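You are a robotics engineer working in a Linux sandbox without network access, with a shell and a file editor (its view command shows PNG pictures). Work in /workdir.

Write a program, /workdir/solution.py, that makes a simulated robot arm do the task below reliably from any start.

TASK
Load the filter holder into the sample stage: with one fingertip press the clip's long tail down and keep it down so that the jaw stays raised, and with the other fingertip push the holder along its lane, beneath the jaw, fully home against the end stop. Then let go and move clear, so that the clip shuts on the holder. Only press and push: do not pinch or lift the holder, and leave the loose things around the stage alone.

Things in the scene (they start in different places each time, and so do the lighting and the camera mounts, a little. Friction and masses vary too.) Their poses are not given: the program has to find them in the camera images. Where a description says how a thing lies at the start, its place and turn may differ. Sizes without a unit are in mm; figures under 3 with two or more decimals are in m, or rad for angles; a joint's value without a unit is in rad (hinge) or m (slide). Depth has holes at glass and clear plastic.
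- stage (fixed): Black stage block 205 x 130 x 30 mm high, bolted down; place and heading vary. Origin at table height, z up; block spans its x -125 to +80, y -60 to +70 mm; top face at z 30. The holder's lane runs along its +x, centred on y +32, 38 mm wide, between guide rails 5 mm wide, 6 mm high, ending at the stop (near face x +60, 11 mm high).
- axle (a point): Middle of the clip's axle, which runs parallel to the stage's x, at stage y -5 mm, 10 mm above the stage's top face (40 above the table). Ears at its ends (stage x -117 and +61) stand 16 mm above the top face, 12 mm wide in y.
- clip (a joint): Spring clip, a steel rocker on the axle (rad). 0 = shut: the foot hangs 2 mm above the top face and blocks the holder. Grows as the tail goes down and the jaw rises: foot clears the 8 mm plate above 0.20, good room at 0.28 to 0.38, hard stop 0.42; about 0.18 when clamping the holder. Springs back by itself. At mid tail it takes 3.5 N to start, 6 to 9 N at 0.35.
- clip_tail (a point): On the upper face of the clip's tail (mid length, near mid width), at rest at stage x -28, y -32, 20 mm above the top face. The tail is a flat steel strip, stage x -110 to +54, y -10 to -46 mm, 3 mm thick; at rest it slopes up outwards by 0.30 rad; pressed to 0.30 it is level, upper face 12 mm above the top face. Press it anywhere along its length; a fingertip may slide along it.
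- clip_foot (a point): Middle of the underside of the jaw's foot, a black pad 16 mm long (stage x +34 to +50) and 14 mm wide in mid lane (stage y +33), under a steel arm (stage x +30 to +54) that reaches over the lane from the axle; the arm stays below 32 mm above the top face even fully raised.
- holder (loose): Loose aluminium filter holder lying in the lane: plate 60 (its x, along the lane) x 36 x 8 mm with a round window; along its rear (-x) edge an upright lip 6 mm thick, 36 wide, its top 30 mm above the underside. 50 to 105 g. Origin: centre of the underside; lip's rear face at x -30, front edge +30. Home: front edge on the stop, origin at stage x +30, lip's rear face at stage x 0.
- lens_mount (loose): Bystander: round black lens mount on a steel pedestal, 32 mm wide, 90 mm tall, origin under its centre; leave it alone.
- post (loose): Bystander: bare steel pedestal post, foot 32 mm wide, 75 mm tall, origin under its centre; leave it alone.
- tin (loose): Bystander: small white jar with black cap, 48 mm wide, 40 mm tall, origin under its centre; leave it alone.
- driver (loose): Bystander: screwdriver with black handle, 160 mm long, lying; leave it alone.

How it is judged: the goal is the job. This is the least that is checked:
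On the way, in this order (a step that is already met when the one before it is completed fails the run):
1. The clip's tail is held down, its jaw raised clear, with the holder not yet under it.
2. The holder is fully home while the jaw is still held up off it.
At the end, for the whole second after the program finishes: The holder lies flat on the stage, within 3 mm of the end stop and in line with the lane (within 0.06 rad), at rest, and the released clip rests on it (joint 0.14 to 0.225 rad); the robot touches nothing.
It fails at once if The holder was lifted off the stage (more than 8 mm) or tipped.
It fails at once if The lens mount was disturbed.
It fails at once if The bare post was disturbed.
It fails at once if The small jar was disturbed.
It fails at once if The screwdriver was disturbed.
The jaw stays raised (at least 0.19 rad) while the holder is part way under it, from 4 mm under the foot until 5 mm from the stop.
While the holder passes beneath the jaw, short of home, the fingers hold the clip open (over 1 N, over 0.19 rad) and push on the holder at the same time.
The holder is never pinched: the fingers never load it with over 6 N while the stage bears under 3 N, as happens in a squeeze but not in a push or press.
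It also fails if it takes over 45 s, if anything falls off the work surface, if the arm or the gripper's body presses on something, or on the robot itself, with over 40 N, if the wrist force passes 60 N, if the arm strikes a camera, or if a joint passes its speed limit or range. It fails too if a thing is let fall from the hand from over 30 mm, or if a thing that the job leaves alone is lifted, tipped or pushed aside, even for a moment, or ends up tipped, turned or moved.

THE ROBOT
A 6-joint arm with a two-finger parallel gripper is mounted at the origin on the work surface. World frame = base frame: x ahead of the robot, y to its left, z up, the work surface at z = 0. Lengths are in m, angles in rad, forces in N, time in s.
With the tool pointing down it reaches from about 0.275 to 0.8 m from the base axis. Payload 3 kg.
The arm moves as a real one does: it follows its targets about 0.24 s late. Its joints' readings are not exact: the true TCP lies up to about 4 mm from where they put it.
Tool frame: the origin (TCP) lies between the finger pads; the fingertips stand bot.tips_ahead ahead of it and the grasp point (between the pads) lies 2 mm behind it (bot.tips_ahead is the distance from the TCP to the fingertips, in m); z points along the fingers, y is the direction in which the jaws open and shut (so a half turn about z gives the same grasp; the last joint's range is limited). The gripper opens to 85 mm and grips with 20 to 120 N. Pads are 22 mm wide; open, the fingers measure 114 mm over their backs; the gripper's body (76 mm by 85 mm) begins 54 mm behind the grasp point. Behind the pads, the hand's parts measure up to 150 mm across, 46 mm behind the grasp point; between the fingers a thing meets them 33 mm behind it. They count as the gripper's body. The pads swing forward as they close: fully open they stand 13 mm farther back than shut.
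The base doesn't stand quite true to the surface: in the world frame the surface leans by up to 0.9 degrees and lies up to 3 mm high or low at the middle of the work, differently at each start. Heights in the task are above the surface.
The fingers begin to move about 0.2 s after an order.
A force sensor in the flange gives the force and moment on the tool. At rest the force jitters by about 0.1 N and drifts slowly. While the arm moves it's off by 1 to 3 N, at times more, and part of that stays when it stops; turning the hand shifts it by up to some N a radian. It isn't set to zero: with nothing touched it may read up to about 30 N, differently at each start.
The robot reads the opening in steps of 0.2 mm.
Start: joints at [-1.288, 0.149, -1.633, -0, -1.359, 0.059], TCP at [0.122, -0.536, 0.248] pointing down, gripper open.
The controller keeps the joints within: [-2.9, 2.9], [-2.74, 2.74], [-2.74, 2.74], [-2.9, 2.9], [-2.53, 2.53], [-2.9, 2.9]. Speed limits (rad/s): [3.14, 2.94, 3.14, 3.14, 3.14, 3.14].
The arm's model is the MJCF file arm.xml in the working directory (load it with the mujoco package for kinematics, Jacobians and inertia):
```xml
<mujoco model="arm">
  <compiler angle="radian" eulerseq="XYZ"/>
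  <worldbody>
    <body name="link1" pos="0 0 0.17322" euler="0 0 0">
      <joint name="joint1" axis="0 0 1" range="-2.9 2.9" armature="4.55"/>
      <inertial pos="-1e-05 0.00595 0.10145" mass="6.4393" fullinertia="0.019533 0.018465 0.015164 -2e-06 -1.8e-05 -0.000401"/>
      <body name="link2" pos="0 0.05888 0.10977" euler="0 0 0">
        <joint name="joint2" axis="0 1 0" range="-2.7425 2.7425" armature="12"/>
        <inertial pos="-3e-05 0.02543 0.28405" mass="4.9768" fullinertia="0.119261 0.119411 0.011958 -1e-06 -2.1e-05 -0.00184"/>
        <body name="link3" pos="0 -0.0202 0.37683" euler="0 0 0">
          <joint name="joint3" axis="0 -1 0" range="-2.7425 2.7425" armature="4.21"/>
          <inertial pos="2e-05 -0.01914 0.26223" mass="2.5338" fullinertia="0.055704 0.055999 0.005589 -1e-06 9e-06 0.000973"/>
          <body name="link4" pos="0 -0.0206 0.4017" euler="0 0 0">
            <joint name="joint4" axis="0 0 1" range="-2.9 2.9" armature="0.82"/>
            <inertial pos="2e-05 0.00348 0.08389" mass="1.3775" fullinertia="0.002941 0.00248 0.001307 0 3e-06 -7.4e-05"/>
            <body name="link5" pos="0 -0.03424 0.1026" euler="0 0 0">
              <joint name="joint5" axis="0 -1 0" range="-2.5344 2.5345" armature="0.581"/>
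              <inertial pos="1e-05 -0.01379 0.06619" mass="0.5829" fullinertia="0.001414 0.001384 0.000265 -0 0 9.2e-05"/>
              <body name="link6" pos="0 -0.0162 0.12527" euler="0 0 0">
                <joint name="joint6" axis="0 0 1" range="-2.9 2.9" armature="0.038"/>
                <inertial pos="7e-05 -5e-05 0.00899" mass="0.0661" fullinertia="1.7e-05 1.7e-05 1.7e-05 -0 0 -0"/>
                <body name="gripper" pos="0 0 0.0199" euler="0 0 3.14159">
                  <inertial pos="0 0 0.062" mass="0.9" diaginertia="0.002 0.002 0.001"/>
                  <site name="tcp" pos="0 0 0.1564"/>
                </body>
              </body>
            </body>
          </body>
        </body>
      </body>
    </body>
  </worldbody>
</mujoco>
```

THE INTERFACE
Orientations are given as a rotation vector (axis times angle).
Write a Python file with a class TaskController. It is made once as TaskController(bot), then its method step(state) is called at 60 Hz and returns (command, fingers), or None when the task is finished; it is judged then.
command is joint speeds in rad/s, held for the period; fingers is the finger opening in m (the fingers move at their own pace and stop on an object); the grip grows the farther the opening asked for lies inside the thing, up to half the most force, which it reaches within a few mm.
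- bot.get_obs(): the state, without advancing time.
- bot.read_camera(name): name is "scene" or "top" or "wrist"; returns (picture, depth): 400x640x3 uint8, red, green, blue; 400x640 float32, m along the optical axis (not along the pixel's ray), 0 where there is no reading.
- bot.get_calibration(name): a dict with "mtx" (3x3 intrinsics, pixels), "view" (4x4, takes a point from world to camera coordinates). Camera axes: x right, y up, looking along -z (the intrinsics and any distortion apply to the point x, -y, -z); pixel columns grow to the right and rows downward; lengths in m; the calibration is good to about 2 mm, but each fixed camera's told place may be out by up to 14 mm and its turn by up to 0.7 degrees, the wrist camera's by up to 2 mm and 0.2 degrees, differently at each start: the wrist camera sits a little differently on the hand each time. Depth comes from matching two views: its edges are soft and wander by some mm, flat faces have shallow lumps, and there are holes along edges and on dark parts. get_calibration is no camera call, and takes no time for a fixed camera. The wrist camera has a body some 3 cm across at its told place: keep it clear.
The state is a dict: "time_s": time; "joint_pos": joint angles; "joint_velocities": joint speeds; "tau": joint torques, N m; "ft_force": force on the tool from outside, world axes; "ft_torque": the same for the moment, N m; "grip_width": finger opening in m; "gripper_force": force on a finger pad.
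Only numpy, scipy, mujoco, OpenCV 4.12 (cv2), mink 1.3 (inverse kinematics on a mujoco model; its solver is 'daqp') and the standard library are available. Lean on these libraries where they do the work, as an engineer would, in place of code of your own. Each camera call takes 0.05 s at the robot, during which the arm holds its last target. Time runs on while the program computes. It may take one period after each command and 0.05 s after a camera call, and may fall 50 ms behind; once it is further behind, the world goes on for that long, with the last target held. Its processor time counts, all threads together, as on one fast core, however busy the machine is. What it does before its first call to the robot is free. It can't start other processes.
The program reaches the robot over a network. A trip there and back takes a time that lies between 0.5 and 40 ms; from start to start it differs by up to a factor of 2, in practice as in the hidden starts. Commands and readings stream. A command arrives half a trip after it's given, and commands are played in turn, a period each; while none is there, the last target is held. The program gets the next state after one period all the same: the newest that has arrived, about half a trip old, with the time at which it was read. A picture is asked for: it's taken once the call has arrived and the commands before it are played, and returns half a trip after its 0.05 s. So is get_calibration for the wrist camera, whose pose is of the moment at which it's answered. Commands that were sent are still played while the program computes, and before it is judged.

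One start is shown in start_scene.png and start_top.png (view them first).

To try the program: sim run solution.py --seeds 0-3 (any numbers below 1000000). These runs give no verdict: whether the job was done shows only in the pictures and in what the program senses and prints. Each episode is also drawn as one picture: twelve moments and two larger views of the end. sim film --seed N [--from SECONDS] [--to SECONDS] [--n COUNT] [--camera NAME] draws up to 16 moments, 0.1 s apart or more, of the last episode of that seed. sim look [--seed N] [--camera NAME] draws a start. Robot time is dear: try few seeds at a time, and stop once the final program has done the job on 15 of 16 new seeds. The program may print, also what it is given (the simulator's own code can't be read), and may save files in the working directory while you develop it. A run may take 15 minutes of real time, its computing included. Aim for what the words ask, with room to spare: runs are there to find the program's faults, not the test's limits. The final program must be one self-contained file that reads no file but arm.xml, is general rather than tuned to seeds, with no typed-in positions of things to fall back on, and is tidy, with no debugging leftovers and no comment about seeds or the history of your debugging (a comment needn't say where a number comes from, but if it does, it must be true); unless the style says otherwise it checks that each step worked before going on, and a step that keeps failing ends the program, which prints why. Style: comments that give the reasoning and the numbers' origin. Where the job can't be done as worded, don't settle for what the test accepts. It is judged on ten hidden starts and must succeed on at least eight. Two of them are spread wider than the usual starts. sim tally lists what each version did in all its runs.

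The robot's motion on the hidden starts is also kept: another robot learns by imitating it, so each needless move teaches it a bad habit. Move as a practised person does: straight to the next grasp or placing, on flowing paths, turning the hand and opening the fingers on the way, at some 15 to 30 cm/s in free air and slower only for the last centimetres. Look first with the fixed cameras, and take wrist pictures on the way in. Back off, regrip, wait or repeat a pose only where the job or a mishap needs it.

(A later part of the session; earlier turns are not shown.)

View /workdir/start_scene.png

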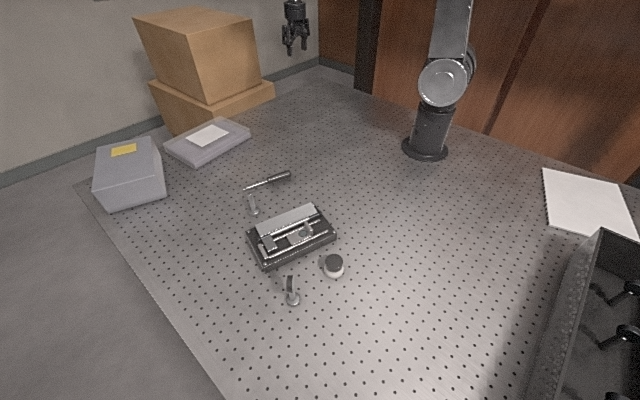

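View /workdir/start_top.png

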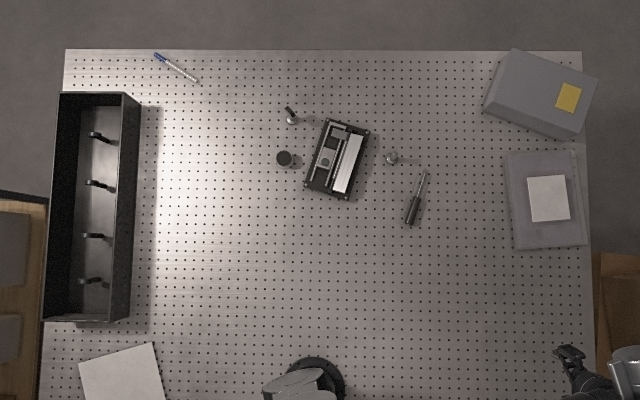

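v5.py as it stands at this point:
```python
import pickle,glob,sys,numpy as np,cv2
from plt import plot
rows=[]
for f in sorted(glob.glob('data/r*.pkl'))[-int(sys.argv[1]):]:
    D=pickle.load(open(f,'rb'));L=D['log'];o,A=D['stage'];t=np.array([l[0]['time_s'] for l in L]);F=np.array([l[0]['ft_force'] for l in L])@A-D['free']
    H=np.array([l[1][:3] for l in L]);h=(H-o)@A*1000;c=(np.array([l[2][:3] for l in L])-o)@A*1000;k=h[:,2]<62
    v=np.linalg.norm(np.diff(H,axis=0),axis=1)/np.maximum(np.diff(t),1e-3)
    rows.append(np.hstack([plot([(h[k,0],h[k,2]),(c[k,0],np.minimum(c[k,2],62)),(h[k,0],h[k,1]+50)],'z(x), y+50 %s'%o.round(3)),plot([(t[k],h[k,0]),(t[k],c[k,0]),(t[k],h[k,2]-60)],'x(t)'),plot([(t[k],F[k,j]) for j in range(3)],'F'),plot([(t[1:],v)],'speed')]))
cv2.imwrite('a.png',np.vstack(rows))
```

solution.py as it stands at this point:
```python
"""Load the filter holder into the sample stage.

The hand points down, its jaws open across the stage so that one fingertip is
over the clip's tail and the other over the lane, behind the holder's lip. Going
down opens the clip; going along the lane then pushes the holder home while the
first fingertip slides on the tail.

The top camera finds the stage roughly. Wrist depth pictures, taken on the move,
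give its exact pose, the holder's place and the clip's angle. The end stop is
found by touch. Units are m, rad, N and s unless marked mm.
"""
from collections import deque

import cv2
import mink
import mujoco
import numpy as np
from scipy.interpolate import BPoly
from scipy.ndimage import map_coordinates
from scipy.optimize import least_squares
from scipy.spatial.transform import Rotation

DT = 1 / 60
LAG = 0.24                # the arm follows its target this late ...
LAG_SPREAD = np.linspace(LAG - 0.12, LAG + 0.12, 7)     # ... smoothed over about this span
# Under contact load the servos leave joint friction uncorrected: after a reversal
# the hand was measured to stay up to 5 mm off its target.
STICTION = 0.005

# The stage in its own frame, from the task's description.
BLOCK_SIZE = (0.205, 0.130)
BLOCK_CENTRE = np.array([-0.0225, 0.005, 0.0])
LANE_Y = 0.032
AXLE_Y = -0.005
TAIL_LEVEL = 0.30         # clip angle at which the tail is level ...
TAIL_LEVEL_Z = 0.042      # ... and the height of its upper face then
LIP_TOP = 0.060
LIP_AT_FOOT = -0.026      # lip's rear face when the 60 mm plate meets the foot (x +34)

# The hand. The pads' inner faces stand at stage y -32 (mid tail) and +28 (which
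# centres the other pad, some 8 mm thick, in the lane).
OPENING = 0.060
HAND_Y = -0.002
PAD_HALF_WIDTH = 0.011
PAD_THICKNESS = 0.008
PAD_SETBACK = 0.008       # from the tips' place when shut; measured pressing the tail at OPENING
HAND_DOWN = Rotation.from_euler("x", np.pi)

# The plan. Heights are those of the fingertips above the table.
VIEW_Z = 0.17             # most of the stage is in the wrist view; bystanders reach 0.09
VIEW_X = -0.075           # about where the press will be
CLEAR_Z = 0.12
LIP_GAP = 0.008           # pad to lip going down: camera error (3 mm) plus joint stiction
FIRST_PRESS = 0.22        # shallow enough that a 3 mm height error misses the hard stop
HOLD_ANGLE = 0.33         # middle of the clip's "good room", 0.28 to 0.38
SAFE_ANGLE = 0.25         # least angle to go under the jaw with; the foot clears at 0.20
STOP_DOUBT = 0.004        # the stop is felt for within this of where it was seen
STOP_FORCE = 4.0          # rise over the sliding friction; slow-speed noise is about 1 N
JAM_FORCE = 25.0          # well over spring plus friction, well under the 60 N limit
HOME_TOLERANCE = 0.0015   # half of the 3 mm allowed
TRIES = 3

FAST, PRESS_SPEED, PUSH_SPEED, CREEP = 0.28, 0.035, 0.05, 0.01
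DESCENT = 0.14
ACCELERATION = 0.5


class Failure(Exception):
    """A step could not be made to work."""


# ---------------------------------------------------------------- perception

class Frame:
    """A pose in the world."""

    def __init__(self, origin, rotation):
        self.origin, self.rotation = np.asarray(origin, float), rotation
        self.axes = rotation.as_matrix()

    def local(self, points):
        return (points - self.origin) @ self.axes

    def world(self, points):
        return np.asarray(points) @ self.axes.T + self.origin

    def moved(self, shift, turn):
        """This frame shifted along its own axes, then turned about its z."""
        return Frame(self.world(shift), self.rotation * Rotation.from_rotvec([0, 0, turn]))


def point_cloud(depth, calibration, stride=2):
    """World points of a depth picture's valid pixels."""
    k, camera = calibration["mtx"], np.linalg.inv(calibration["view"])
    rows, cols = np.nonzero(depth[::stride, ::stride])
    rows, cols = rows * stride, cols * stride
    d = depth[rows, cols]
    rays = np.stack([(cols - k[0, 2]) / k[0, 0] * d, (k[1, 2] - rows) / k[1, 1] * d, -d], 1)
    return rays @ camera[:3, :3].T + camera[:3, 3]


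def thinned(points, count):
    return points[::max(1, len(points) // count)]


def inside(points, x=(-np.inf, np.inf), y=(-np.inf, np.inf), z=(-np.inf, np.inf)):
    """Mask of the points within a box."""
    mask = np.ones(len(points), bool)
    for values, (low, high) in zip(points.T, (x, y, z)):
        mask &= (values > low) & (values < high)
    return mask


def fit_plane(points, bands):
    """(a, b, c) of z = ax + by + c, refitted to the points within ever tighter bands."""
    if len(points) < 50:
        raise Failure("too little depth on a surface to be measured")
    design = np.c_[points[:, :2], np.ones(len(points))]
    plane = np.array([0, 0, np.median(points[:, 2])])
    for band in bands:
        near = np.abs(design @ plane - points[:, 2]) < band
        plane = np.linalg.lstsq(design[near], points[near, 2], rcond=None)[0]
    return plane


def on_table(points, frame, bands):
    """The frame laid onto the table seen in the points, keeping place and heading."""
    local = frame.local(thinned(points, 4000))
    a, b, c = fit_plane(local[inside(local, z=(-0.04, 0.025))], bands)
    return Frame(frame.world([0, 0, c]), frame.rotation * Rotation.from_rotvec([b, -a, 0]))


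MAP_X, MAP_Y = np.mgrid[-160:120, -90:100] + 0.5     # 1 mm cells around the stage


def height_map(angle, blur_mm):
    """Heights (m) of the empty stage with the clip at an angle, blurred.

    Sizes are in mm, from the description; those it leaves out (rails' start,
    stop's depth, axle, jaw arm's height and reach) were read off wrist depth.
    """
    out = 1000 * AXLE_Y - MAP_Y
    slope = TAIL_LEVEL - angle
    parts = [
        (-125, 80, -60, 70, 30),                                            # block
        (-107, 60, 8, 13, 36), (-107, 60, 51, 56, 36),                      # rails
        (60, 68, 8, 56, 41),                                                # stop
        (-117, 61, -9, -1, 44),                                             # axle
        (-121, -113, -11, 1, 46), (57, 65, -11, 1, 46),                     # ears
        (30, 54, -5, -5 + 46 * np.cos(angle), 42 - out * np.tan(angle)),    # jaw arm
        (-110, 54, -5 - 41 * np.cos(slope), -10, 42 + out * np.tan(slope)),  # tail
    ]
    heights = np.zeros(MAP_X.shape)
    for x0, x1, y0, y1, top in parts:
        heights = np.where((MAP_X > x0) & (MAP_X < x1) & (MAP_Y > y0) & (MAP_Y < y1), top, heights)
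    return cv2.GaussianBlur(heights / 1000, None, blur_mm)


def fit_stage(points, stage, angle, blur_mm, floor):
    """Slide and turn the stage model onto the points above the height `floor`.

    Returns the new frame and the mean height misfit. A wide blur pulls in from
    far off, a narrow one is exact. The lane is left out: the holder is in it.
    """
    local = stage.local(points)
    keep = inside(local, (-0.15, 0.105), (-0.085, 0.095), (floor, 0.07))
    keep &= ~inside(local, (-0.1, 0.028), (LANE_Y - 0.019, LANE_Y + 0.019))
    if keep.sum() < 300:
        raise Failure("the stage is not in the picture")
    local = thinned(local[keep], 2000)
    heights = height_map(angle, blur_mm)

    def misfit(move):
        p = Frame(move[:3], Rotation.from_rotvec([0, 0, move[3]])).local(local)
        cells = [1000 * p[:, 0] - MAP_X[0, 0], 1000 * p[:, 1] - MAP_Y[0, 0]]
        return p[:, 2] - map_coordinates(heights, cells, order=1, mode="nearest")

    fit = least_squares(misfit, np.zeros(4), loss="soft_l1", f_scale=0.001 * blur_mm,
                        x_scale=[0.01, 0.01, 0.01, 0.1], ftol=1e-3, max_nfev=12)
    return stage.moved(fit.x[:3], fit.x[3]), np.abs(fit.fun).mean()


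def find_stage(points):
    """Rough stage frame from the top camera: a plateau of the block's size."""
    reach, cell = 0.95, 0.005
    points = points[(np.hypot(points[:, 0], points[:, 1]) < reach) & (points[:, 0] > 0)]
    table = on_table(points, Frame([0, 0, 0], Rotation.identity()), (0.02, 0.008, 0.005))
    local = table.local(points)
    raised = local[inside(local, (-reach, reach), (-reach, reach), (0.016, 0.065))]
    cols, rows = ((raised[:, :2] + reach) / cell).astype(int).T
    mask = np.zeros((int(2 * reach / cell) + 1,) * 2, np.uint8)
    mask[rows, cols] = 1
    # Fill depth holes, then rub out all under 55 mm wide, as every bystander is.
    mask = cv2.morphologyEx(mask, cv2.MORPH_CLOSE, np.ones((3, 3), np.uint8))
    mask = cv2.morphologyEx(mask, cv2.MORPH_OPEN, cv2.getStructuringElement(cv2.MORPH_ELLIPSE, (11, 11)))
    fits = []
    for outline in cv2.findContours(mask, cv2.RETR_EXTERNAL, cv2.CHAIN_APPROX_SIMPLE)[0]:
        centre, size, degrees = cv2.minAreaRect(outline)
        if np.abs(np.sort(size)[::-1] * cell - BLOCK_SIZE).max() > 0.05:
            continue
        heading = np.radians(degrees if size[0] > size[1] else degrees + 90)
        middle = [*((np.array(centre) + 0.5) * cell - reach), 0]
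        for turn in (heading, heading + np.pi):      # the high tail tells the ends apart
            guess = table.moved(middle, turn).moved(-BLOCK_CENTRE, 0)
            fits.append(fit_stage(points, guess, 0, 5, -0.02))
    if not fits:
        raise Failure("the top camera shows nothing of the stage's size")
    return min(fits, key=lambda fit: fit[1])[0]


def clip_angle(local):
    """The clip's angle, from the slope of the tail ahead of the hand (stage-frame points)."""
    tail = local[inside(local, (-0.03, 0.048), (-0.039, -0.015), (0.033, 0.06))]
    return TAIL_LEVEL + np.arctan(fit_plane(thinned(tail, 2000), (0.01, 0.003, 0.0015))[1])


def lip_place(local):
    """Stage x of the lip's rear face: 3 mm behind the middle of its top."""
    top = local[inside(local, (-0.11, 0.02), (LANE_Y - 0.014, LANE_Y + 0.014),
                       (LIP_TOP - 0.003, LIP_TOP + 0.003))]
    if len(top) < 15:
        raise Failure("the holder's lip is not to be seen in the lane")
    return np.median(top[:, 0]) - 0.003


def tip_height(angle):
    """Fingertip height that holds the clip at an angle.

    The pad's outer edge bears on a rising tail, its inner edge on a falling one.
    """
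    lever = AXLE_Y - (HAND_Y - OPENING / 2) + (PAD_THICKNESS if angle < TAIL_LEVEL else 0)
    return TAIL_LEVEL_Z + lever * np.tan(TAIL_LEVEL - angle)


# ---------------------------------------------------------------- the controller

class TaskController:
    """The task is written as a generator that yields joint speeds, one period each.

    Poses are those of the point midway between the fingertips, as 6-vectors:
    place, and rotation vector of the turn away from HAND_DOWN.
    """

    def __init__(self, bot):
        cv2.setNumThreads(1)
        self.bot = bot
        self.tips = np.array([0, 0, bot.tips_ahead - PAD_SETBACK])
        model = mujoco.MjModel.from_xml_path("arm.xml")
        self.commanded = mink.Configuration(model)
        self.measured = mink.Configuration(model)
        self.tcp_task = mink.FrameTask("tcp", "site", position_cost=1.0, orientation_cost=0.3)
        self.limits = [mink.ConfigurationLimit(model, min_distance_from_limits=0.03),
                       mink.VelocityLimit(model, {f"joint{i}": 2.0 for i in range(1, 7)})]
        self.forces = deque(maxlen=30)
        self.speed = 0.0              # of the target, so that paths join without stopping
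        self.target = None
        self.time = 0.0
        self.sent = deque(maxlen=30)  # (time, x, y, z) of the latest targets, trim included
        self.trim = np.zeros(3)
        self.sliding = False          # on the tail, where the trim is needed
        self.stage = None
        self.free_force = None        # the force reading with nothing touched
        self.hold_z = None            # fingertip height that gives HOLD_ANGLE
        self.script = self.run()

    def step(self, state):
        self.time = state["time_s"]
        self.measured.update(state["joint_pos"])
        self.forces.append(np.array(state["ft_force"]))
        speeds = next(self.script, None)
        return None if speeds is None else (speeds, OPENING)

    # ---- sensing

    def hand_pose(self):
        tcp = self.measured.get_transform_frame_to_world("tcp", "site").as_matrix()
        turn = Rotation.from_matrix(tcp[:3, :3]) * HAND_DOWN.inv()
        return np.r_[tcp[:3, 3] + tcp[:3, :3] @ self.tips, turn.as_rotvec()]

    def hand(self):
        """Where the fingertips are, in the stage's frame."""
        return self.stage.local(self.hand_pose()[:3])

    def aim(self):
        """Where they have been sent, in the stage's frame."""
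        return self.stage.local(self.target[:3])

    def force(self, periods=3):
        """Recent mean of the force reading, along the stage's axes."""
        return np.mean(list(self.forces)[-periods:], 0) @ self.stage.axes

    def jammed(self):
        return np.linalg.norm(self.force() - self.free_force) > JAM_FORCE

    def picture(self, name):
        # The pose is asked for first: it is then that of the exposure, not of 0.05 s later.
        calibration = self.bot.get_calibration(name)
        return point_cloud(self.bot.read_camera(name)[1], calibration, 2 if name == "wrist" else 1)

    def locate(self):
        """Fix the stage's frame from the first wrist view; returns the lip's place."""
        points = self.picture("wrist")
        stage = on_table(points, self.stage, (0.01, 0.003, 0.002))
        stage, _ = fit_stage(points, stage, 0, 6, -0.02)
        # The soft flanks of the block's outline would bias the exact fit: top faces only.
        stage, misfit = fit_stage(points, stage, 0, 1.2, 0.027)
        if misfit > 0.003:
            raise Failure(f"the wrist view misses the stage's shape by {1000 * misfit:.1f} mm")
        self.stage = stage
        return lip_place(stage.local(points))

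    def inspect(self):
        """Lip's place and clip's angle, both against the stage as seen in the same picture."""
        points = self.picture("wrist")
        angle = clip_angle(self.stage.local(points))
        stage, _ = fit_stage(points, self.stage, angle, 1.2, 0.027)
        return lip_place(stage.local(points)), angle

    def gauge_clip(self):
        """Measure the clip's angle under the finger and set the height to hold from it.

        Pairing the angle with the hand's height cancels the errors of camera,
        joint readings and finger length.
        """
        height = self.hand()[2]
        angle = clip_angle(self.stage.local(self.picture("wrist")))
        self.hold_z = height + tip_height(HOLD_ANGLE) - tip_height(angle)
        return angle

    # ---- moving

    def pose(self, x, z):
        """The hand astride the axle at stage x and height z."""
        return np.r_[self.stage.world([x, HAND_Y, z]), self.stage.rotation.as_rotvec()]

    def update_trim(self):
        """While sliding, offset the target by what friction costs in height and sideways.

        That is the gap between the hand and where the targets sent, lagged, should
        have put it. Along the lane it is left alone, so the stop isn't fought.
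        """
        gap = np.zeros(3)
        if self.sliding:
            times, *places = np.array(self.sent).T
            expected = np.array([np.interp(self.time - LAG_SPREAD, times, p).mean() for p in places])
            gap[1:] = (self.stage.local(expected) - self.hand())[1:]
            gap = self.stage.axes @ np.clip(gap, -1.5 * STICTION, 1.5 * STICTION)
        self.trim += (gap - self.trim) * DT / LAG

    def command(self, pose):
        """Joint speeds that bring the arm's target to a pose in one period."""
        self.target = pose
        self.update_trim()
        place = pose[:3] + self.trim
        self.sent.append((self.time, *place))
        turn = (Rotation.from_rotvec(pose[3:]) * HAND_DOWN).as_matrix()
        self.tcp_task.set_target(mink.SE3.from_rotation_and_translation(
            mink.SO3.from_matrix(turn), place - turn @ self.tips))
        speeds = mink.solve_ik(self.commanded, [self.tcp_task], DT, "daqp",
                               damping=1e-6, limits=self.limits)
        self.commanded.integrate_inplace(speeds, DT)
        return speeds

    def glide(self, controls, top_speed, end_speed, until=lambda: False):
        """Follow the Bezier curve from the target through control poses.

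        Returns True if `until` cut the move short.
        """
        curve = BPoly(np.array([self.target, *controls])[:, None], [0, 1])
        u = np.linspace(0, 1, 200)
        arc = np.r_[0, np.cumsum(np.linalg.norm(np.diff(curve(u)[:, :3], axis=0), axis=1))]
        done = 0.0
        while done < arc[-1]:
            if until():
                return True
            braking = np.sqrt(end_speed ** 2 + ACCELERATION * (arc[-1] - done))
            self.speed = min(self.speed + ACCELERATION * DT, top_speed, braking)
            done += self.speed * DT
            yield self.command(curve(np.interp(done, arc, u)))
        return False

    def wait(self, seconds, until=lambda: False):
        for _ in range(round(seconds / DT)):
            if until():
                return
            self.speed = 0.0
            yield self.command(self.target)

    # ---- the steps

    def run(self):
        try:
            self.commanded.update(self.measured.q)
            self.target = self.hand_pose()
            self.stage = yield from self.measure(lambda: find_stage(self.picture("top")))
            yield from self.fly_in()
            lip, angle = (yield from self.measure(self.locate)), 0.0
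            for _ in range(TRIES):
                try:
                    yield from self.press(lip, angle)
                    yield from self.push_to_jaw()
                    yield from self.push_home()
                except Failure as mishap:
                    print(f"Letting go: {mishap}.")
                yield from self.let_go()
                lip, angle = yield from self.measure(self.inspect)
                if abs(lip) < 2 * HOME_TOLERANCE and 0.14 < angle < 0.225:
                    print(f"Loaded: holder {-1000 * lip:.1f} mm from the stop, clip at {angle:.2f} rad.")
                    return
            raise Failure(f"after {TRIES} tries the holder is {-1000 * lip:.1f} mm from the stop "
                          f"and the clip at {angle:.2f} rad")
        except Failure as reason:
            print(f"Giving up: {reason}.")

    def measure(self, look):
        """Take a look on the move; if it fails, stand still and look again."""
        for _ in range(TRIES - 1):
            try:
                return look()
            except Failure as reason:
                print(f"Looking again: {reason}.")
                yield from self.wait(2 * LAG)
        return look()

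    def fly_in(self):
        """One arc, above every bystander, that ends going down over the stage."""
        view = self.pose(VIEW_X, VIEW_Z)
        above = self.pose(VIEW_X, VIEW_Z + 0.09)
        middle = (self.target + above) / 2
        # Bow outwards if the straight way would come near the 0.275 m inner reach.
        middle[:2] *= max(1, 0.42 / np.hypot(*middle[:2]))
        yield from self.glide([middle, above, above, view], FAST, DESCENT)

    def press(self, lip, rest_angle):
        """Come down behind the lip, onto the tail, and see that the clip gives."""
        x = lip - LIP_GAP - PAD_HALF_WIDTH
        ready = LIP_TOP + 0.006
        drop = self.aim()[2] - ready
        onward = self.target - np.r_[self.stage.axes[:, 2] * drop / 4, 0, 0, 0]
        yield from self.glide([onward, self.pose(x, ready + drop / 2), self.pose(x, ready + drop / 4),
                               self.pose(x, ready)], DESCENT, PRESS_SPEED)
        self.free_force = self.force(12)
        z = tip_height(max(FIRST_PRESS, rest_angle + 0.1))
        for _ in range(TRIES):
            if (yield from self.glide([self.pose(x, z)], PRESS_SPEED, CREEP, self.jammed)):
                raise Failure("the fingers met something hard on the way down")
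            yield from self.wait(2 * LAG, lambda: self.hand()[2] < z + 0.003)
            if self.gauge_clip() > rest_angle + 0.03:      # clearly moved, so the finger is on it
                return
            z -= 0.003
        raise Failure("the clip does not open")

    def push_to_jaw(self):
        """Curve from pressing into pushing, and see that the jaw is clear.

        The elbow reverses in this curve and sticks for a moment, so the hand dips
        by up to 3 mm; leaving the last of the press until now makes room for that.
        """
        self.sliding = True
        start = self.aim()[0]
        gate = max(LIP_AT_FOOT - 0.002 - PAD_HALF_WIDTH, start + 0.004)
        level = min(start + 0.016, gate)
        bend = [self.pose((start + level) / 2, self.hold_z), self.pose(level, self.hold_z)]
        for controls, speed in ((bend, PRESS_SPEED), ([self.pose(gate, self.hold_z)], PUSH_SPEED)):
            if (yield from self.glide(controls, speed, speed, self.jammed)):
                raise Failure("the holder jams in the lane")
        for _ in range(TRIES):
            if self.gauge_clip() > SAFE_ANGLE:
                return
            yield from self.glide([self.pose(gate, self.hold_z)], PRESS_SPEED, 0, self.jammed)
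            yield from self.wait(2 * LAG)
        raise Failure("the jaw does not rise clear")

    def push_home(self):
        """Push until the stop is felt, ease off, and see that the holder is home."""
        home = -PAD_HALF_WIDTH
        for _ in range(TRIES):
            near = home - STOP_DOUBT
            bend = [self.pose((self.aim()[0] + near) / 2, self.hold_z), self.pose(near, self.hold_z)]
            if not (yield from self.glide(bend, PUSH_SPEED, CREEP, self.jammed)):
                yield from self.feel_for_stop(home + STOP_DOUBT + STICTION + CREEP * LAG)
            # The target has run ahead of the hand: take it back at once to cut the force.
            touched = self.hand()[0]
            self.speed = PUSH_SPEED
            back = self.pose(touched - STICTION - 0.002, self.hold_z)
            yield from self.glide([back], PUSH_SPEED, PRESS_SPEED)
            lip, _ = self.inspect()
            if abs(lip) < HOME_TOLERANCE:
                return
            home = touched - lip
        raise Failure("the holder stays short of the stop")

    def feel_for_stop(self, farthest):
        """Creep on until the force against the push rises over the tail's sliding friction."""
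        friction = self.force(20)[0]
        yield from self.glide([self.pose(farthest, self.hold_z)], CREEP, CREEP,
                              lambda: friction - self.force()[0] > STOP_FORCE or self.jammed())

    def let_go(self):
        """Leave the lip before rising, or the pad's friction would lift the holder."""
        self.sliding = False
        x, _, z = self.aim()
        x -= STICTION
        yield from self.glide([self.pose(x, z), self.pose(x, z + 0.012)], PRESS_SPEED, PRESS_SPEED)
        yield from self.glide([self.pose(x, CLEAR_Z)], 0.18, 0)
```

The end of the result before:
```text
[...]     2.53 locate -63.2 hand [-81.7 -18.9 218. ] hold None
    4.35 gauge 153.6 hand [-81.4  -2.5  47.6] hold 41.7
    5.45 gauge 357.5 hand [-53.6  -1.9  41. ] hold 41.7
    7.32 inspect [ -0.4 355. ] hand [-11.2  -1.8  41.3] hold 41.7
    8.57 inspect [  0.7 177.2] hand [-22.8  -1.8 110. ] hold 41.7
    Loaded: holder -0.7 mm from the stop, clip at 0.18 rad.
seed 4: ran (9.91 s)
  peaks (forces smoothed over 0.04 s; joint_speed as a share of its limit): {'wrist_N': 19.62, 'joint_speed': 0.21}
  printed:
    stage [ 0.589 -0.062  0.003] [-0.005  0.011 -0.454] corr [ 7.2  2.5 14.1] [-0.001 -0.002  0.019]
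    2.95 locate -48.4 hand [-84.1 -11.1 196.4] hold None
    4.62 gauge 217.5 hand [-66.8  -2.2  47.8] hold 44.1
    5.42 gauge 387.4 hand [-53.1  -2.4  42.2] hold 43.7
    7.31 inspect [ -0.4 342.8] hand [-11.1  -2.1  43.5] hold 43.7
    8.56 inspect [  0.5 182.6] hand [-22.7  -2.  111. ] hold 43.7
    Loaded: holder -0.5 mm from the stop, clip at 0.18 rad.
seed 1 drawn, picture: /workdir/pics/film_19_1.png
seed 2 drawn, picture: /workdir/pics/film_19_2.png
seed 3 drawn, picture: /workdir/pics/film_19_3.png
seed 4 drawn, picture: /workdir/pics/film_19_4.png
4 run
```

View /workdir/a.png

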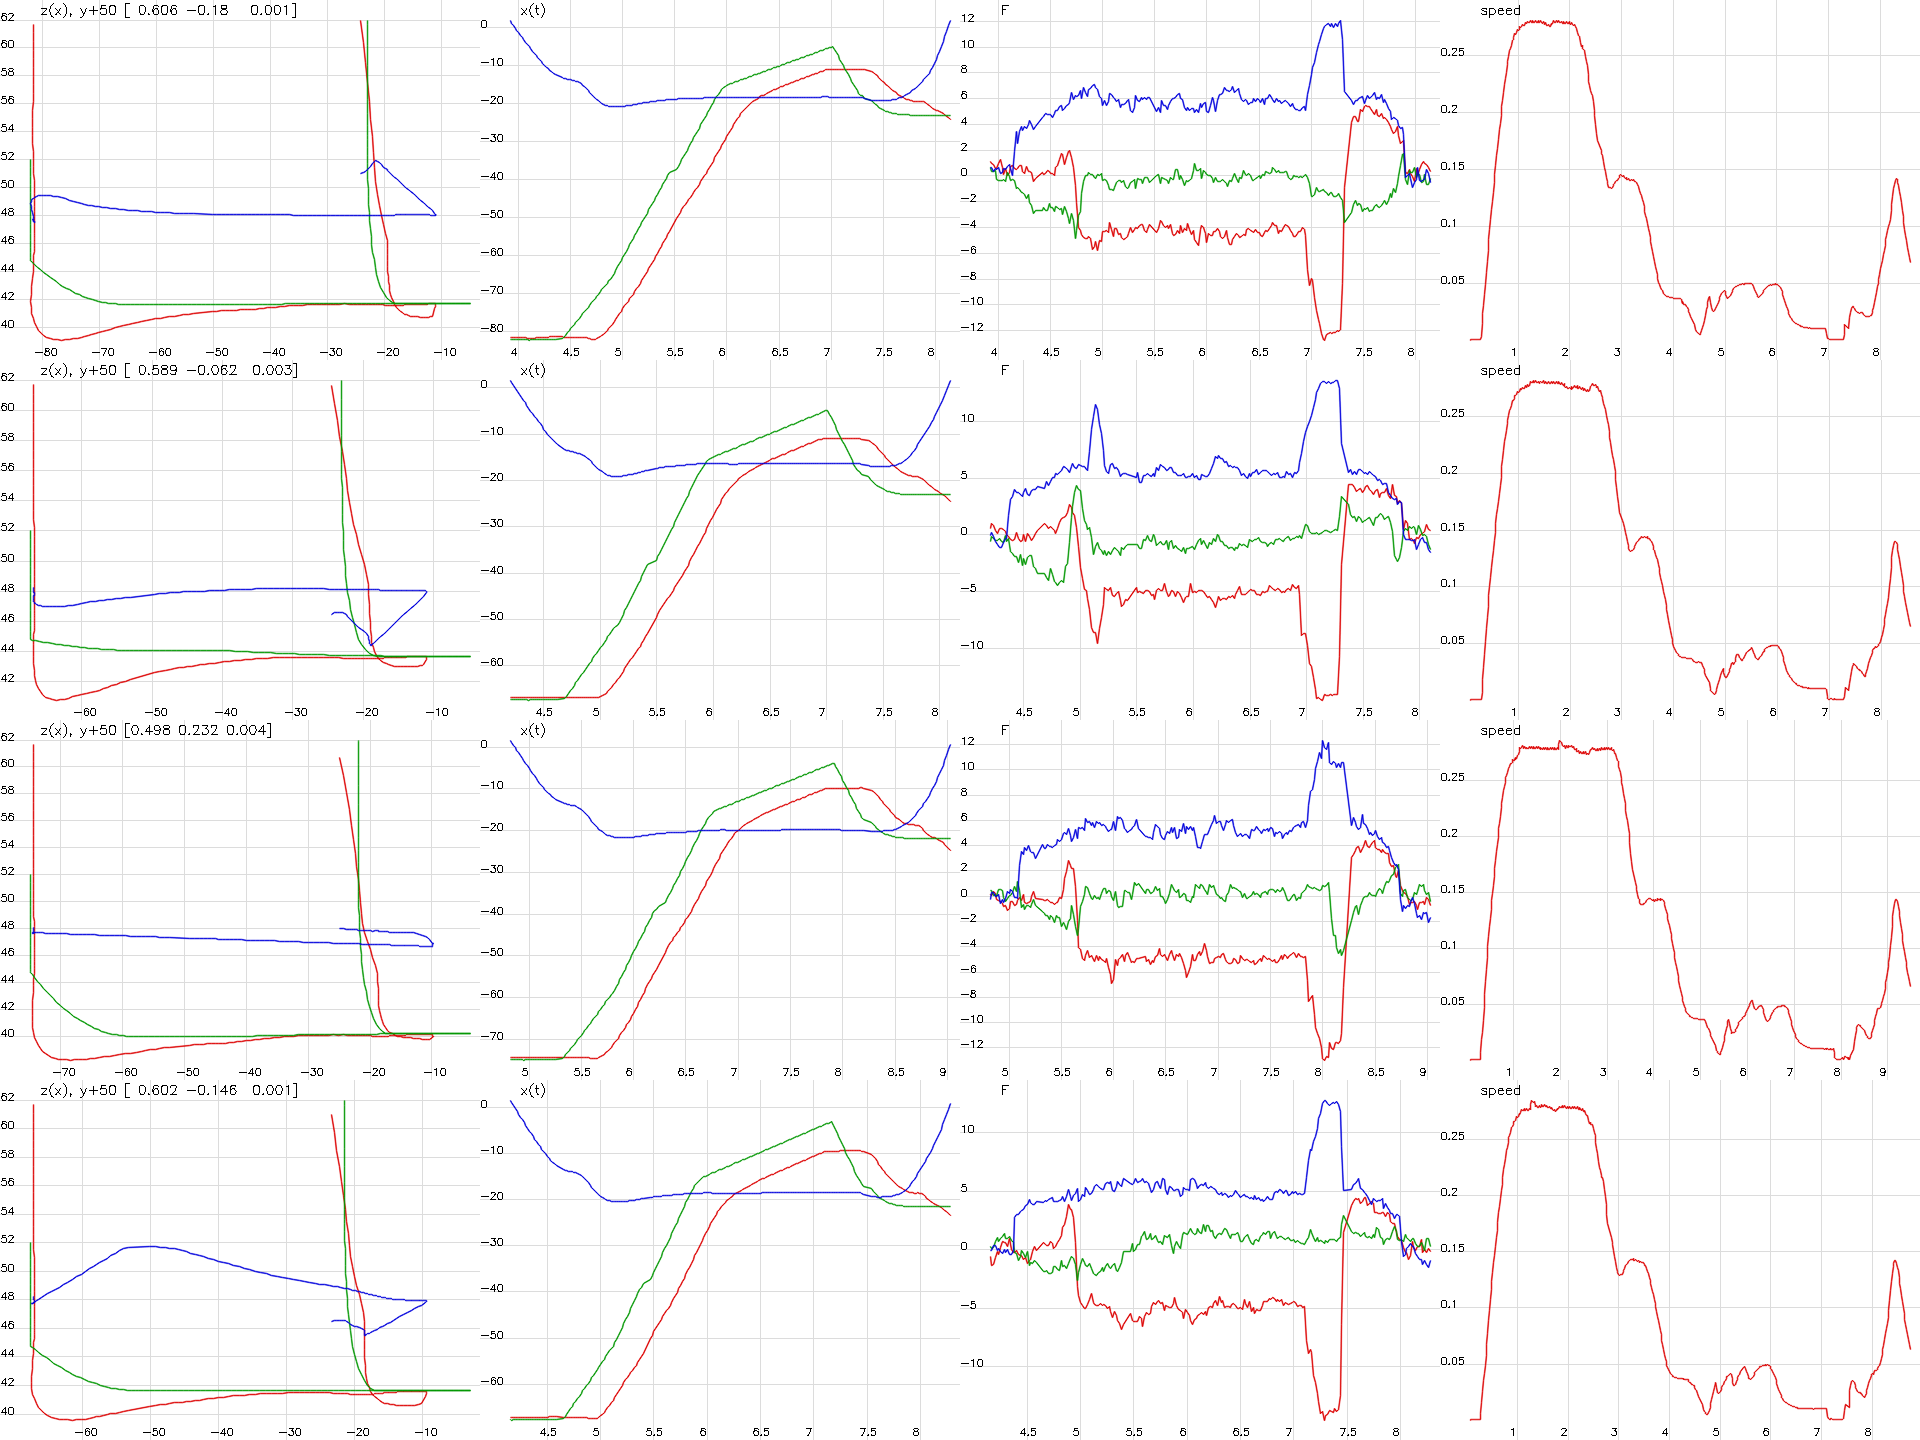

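```bash
cd /workdir; python3 - <<'E'
s=open('solution.py').read()
def rep(a,b):
    global s
    assert s.count(a)==1,a
    s=s.replace(a,b)
rep('''        The elbow reverses in this curve and sticks for a moment, so the hand dips
        by up to 3 mm; leaving the last of the press until now makes room for that.
''','''        The elbow reverses in this curve and sticks, so the hand dips by up to 3 mm
        until the trim catches up: the curve is aimed high to make room for that.
''')
rep("bend = [self.pose((start + level) / 2, self.hold_z), self.pose(level, self.hold_z)]","bend = [self.pose((start + level) / 2, self.hold_z + 0.004), self.pose(level, self.hold_z + 0.001)]")
rep("        gate = max(","        # The jaw is checked before the plate is sent nearer than 2 mm to the foot.\n        gate = max(")
rep("if self.gauge_clip() > rest_angle + 0.03:      # clearly moved, so the finger is on it","if (yield from self.measure(self.gauge_clip)) > rest_angle + 0.03:\n                # It has clearly moved, so the finger is on it and the gauging holds.")
rep("if self.gauge_clip() > SAFE_ANGLE:","if (yield from self.measure(self.gauge_clip)) > SAFE_ANGLE:")
rep('''            lip, _ = self.inspect()
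            if abs(lip) < HOME_TOLERANCE:
''','''            lip, angle = yield from self.measure(self.inspect)
            if lip > -HOME_TOLERANCE:
                print(f"Home, with the clip held at {angle:.2f} rad.")
''')
rep('''            home = touched - lip
''','''            print(f"Pushing again: the holder is {-1000 * lip:.1f} mm short.")
            home = touched - lip
''')
rep('''                if abs(lip) < 2 * HOME_TOLERANCE and 0.14 < angle < 0.225:
                    print(f"Loaded: holder {-1000 * lip:.1f} mm from the stop, clip at {angle:.2f} rad.")
''','''                if abs(lip) < 2 * HOME_TOLERANCE and CLAMPED[0] < angle < CLAMPED[1]:
                    print(f"Loaded: lip seen {1000 * lip:+.1f} mm from home, clip at {angle:.2f} rad.")
''')
rep("LIP_TOP = 0.060\n","CLAMPED = (0.14, 0.225)   # clip angles when it rests on the holder\nLIP_TOP = 0.060\n")
rep('''FAST, PRESS_SPEED, PUSH_SPEED, CREEP = 0.28, 0.035, 0.05, 0.01
DESCENT = 0.14
''','''FAST, DESCENT, RISE = 0.28, 0.14, 0.18       # in free air
PRESS_SPEED, PUSH_SPEED = 0.035, 0.05        # in contact
CREEP = 0.01              # onto the stop: the target overruns it by only 2.4 mm in one LAG
''')
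rep("CLEAR_Z)], 0.18, 0)","CLEAR_Z)], RISE, 0)")
open('solution.py','w').write(s)
E
cat solution.py dbg_tail.py > dbg.py; sim run dbg.py --seeds 4-7; python3 v5.py 4
```

View /workdir/a.png

```text
seed 4: ran (9.98 s, 0.07 s of it while the program computed)
  peaks (forces smoothed over 0.04 s; joint_speed as a share of its limit): {'wrist_N': 19.14, 'joint_speed': 0.21}
  printed:
    stage [ 0.589 -0.062  0.003] [-0.005  0.011 -0.454] corr [ 7.2  2.5 14.1] [-0.001 -0.002  0.019]
    2.95 locate -48.4 hand [-84.1 -11.1 196.4] hold None
    4.62 gauge 217.5 hand [-66.8  -2.2  47.8] hold 44.1
    5.43 gauge 349.9 hand [-52.2  -2.3  43.4] hold 43.9
    7.31 inspect [ -0.4 335.5] hand [-11.1  -2.1  43.7] hold 43.9
    Home, with the clip held at 0.34 rad.
    8.56 inspect [  0.4 184. ] hand [-22.7  -2.  111.1] hold 43.9
    Loaded: lip seen +0.4 mm from home, clip at 0.18 rad.
seed 5: ran (10.37 s)
  peaks (forces smoothed over 0.04 s; joint_speed as a share of its limit): {'wrist_N': 18.28, 'joint_speed': 0.19}
  printed:
    stage [ 0.662 -0.039  0.   ] [ 0.011  0.004 -0.229] corr [-0.5  3.6  9.3] [-0.004 -0.001  0.021]
    3.12 locate -63.2 hand [-80.2 -12.6 199.4] hold None
    4.82 gauge 198.4 hand [-81.7  -2.   47.5] hold 43.1
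    5.92 gauge 334.1 hand [-53.8   1.4  43.2] hold 43.3
    7.77 inspect [ -0.5 351.1] hand [-11.8  -2.1  42.8] hold 43.3
    Home, with the clip held at 0.35 rad.
    9.03 inspect [  0.6 180.4] hand [-23.3  -2.2 110.8] hold 43.3
    Loaded: lip seen +0.6 mm from home, clip at 0.18 rad.
seed 6: ran (9.34 s)
  peaks (forces smoothed over 0.04 s; joint_speed as a share of its limit): {'wrist_N': 16.27, 'joint_speed': 0.2}
  printed:
    stage [ 0.605 -0.083  0.005] [ 0.001  0.013 -0.131] corr [ 0.3  7.2 -3.4] [ 0.006  0.004 -0.009]
    2.83 locate -37.3 hand [-80.8 -14.6 213.5] hold None
    4.63 gauge 125.8 hand [-55.6  -2.1  47.6] hold 40.6
    5.23 gauge 269.7 hand [-46.1  -1.6  42.6] hold 40.7
    6.72 inspect [-1.000e-01  3.438e+02] hand [-10.4  -0.   40.5] hold 40.7
    Home, with the clip held at 0.34 rad.
    7.99 inspect [  0.8 177. ] hand [-22.2  -1.  110.6] hold 40.7
    Loaded: lip seen +0.8 mm from home, clip at 0.18 rad.
seed 7: ran (10.39 s)
  peaks (forces smoothed over 0.04 s; joint_speed as a share of its limit): {'wrist_N': 18.49, 'joint_speed': 0.22}
  printed:
    stage [0.592 0.044 0.006] [ 0.011 -0.001 -0.291] corr [-1.3  3.4  6.7] [-0.005  0.011  0.009]
    3.20 locate -57.1 hand [-78.8 -15.1 202.4] hold None
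    4.90 gauge 140.3 hand [-75.5  -1.9  47.8] hold 41.3
    5.88 gauge 324.4 hand [-52.7  -0.1  41.6] hold 41.5
    7.77 inspect [-1.000e-01  3.392e+02] hand [-10.5  -2.1  41.4] hold 41.5
    Home, with the clip held at 0.34 rad.
    9.04 inspect [  1.1 185.2] hand [-22.6  -1.3 110.9] hold 41.5
    Loaded: lip seen +1.1 mm from home, clip at 0.19 rad.
seed 4 drawn, picture: /workdir/pics/film_23_4.png
seed 5 drawn, picture: /workdir/pics/film_23_5.png
seed 6 drawn, picture: /workdir/pics/film_23_6.png
seed 7 drawn, picture: /workdir/pics/film_23_7.png
4 run
```

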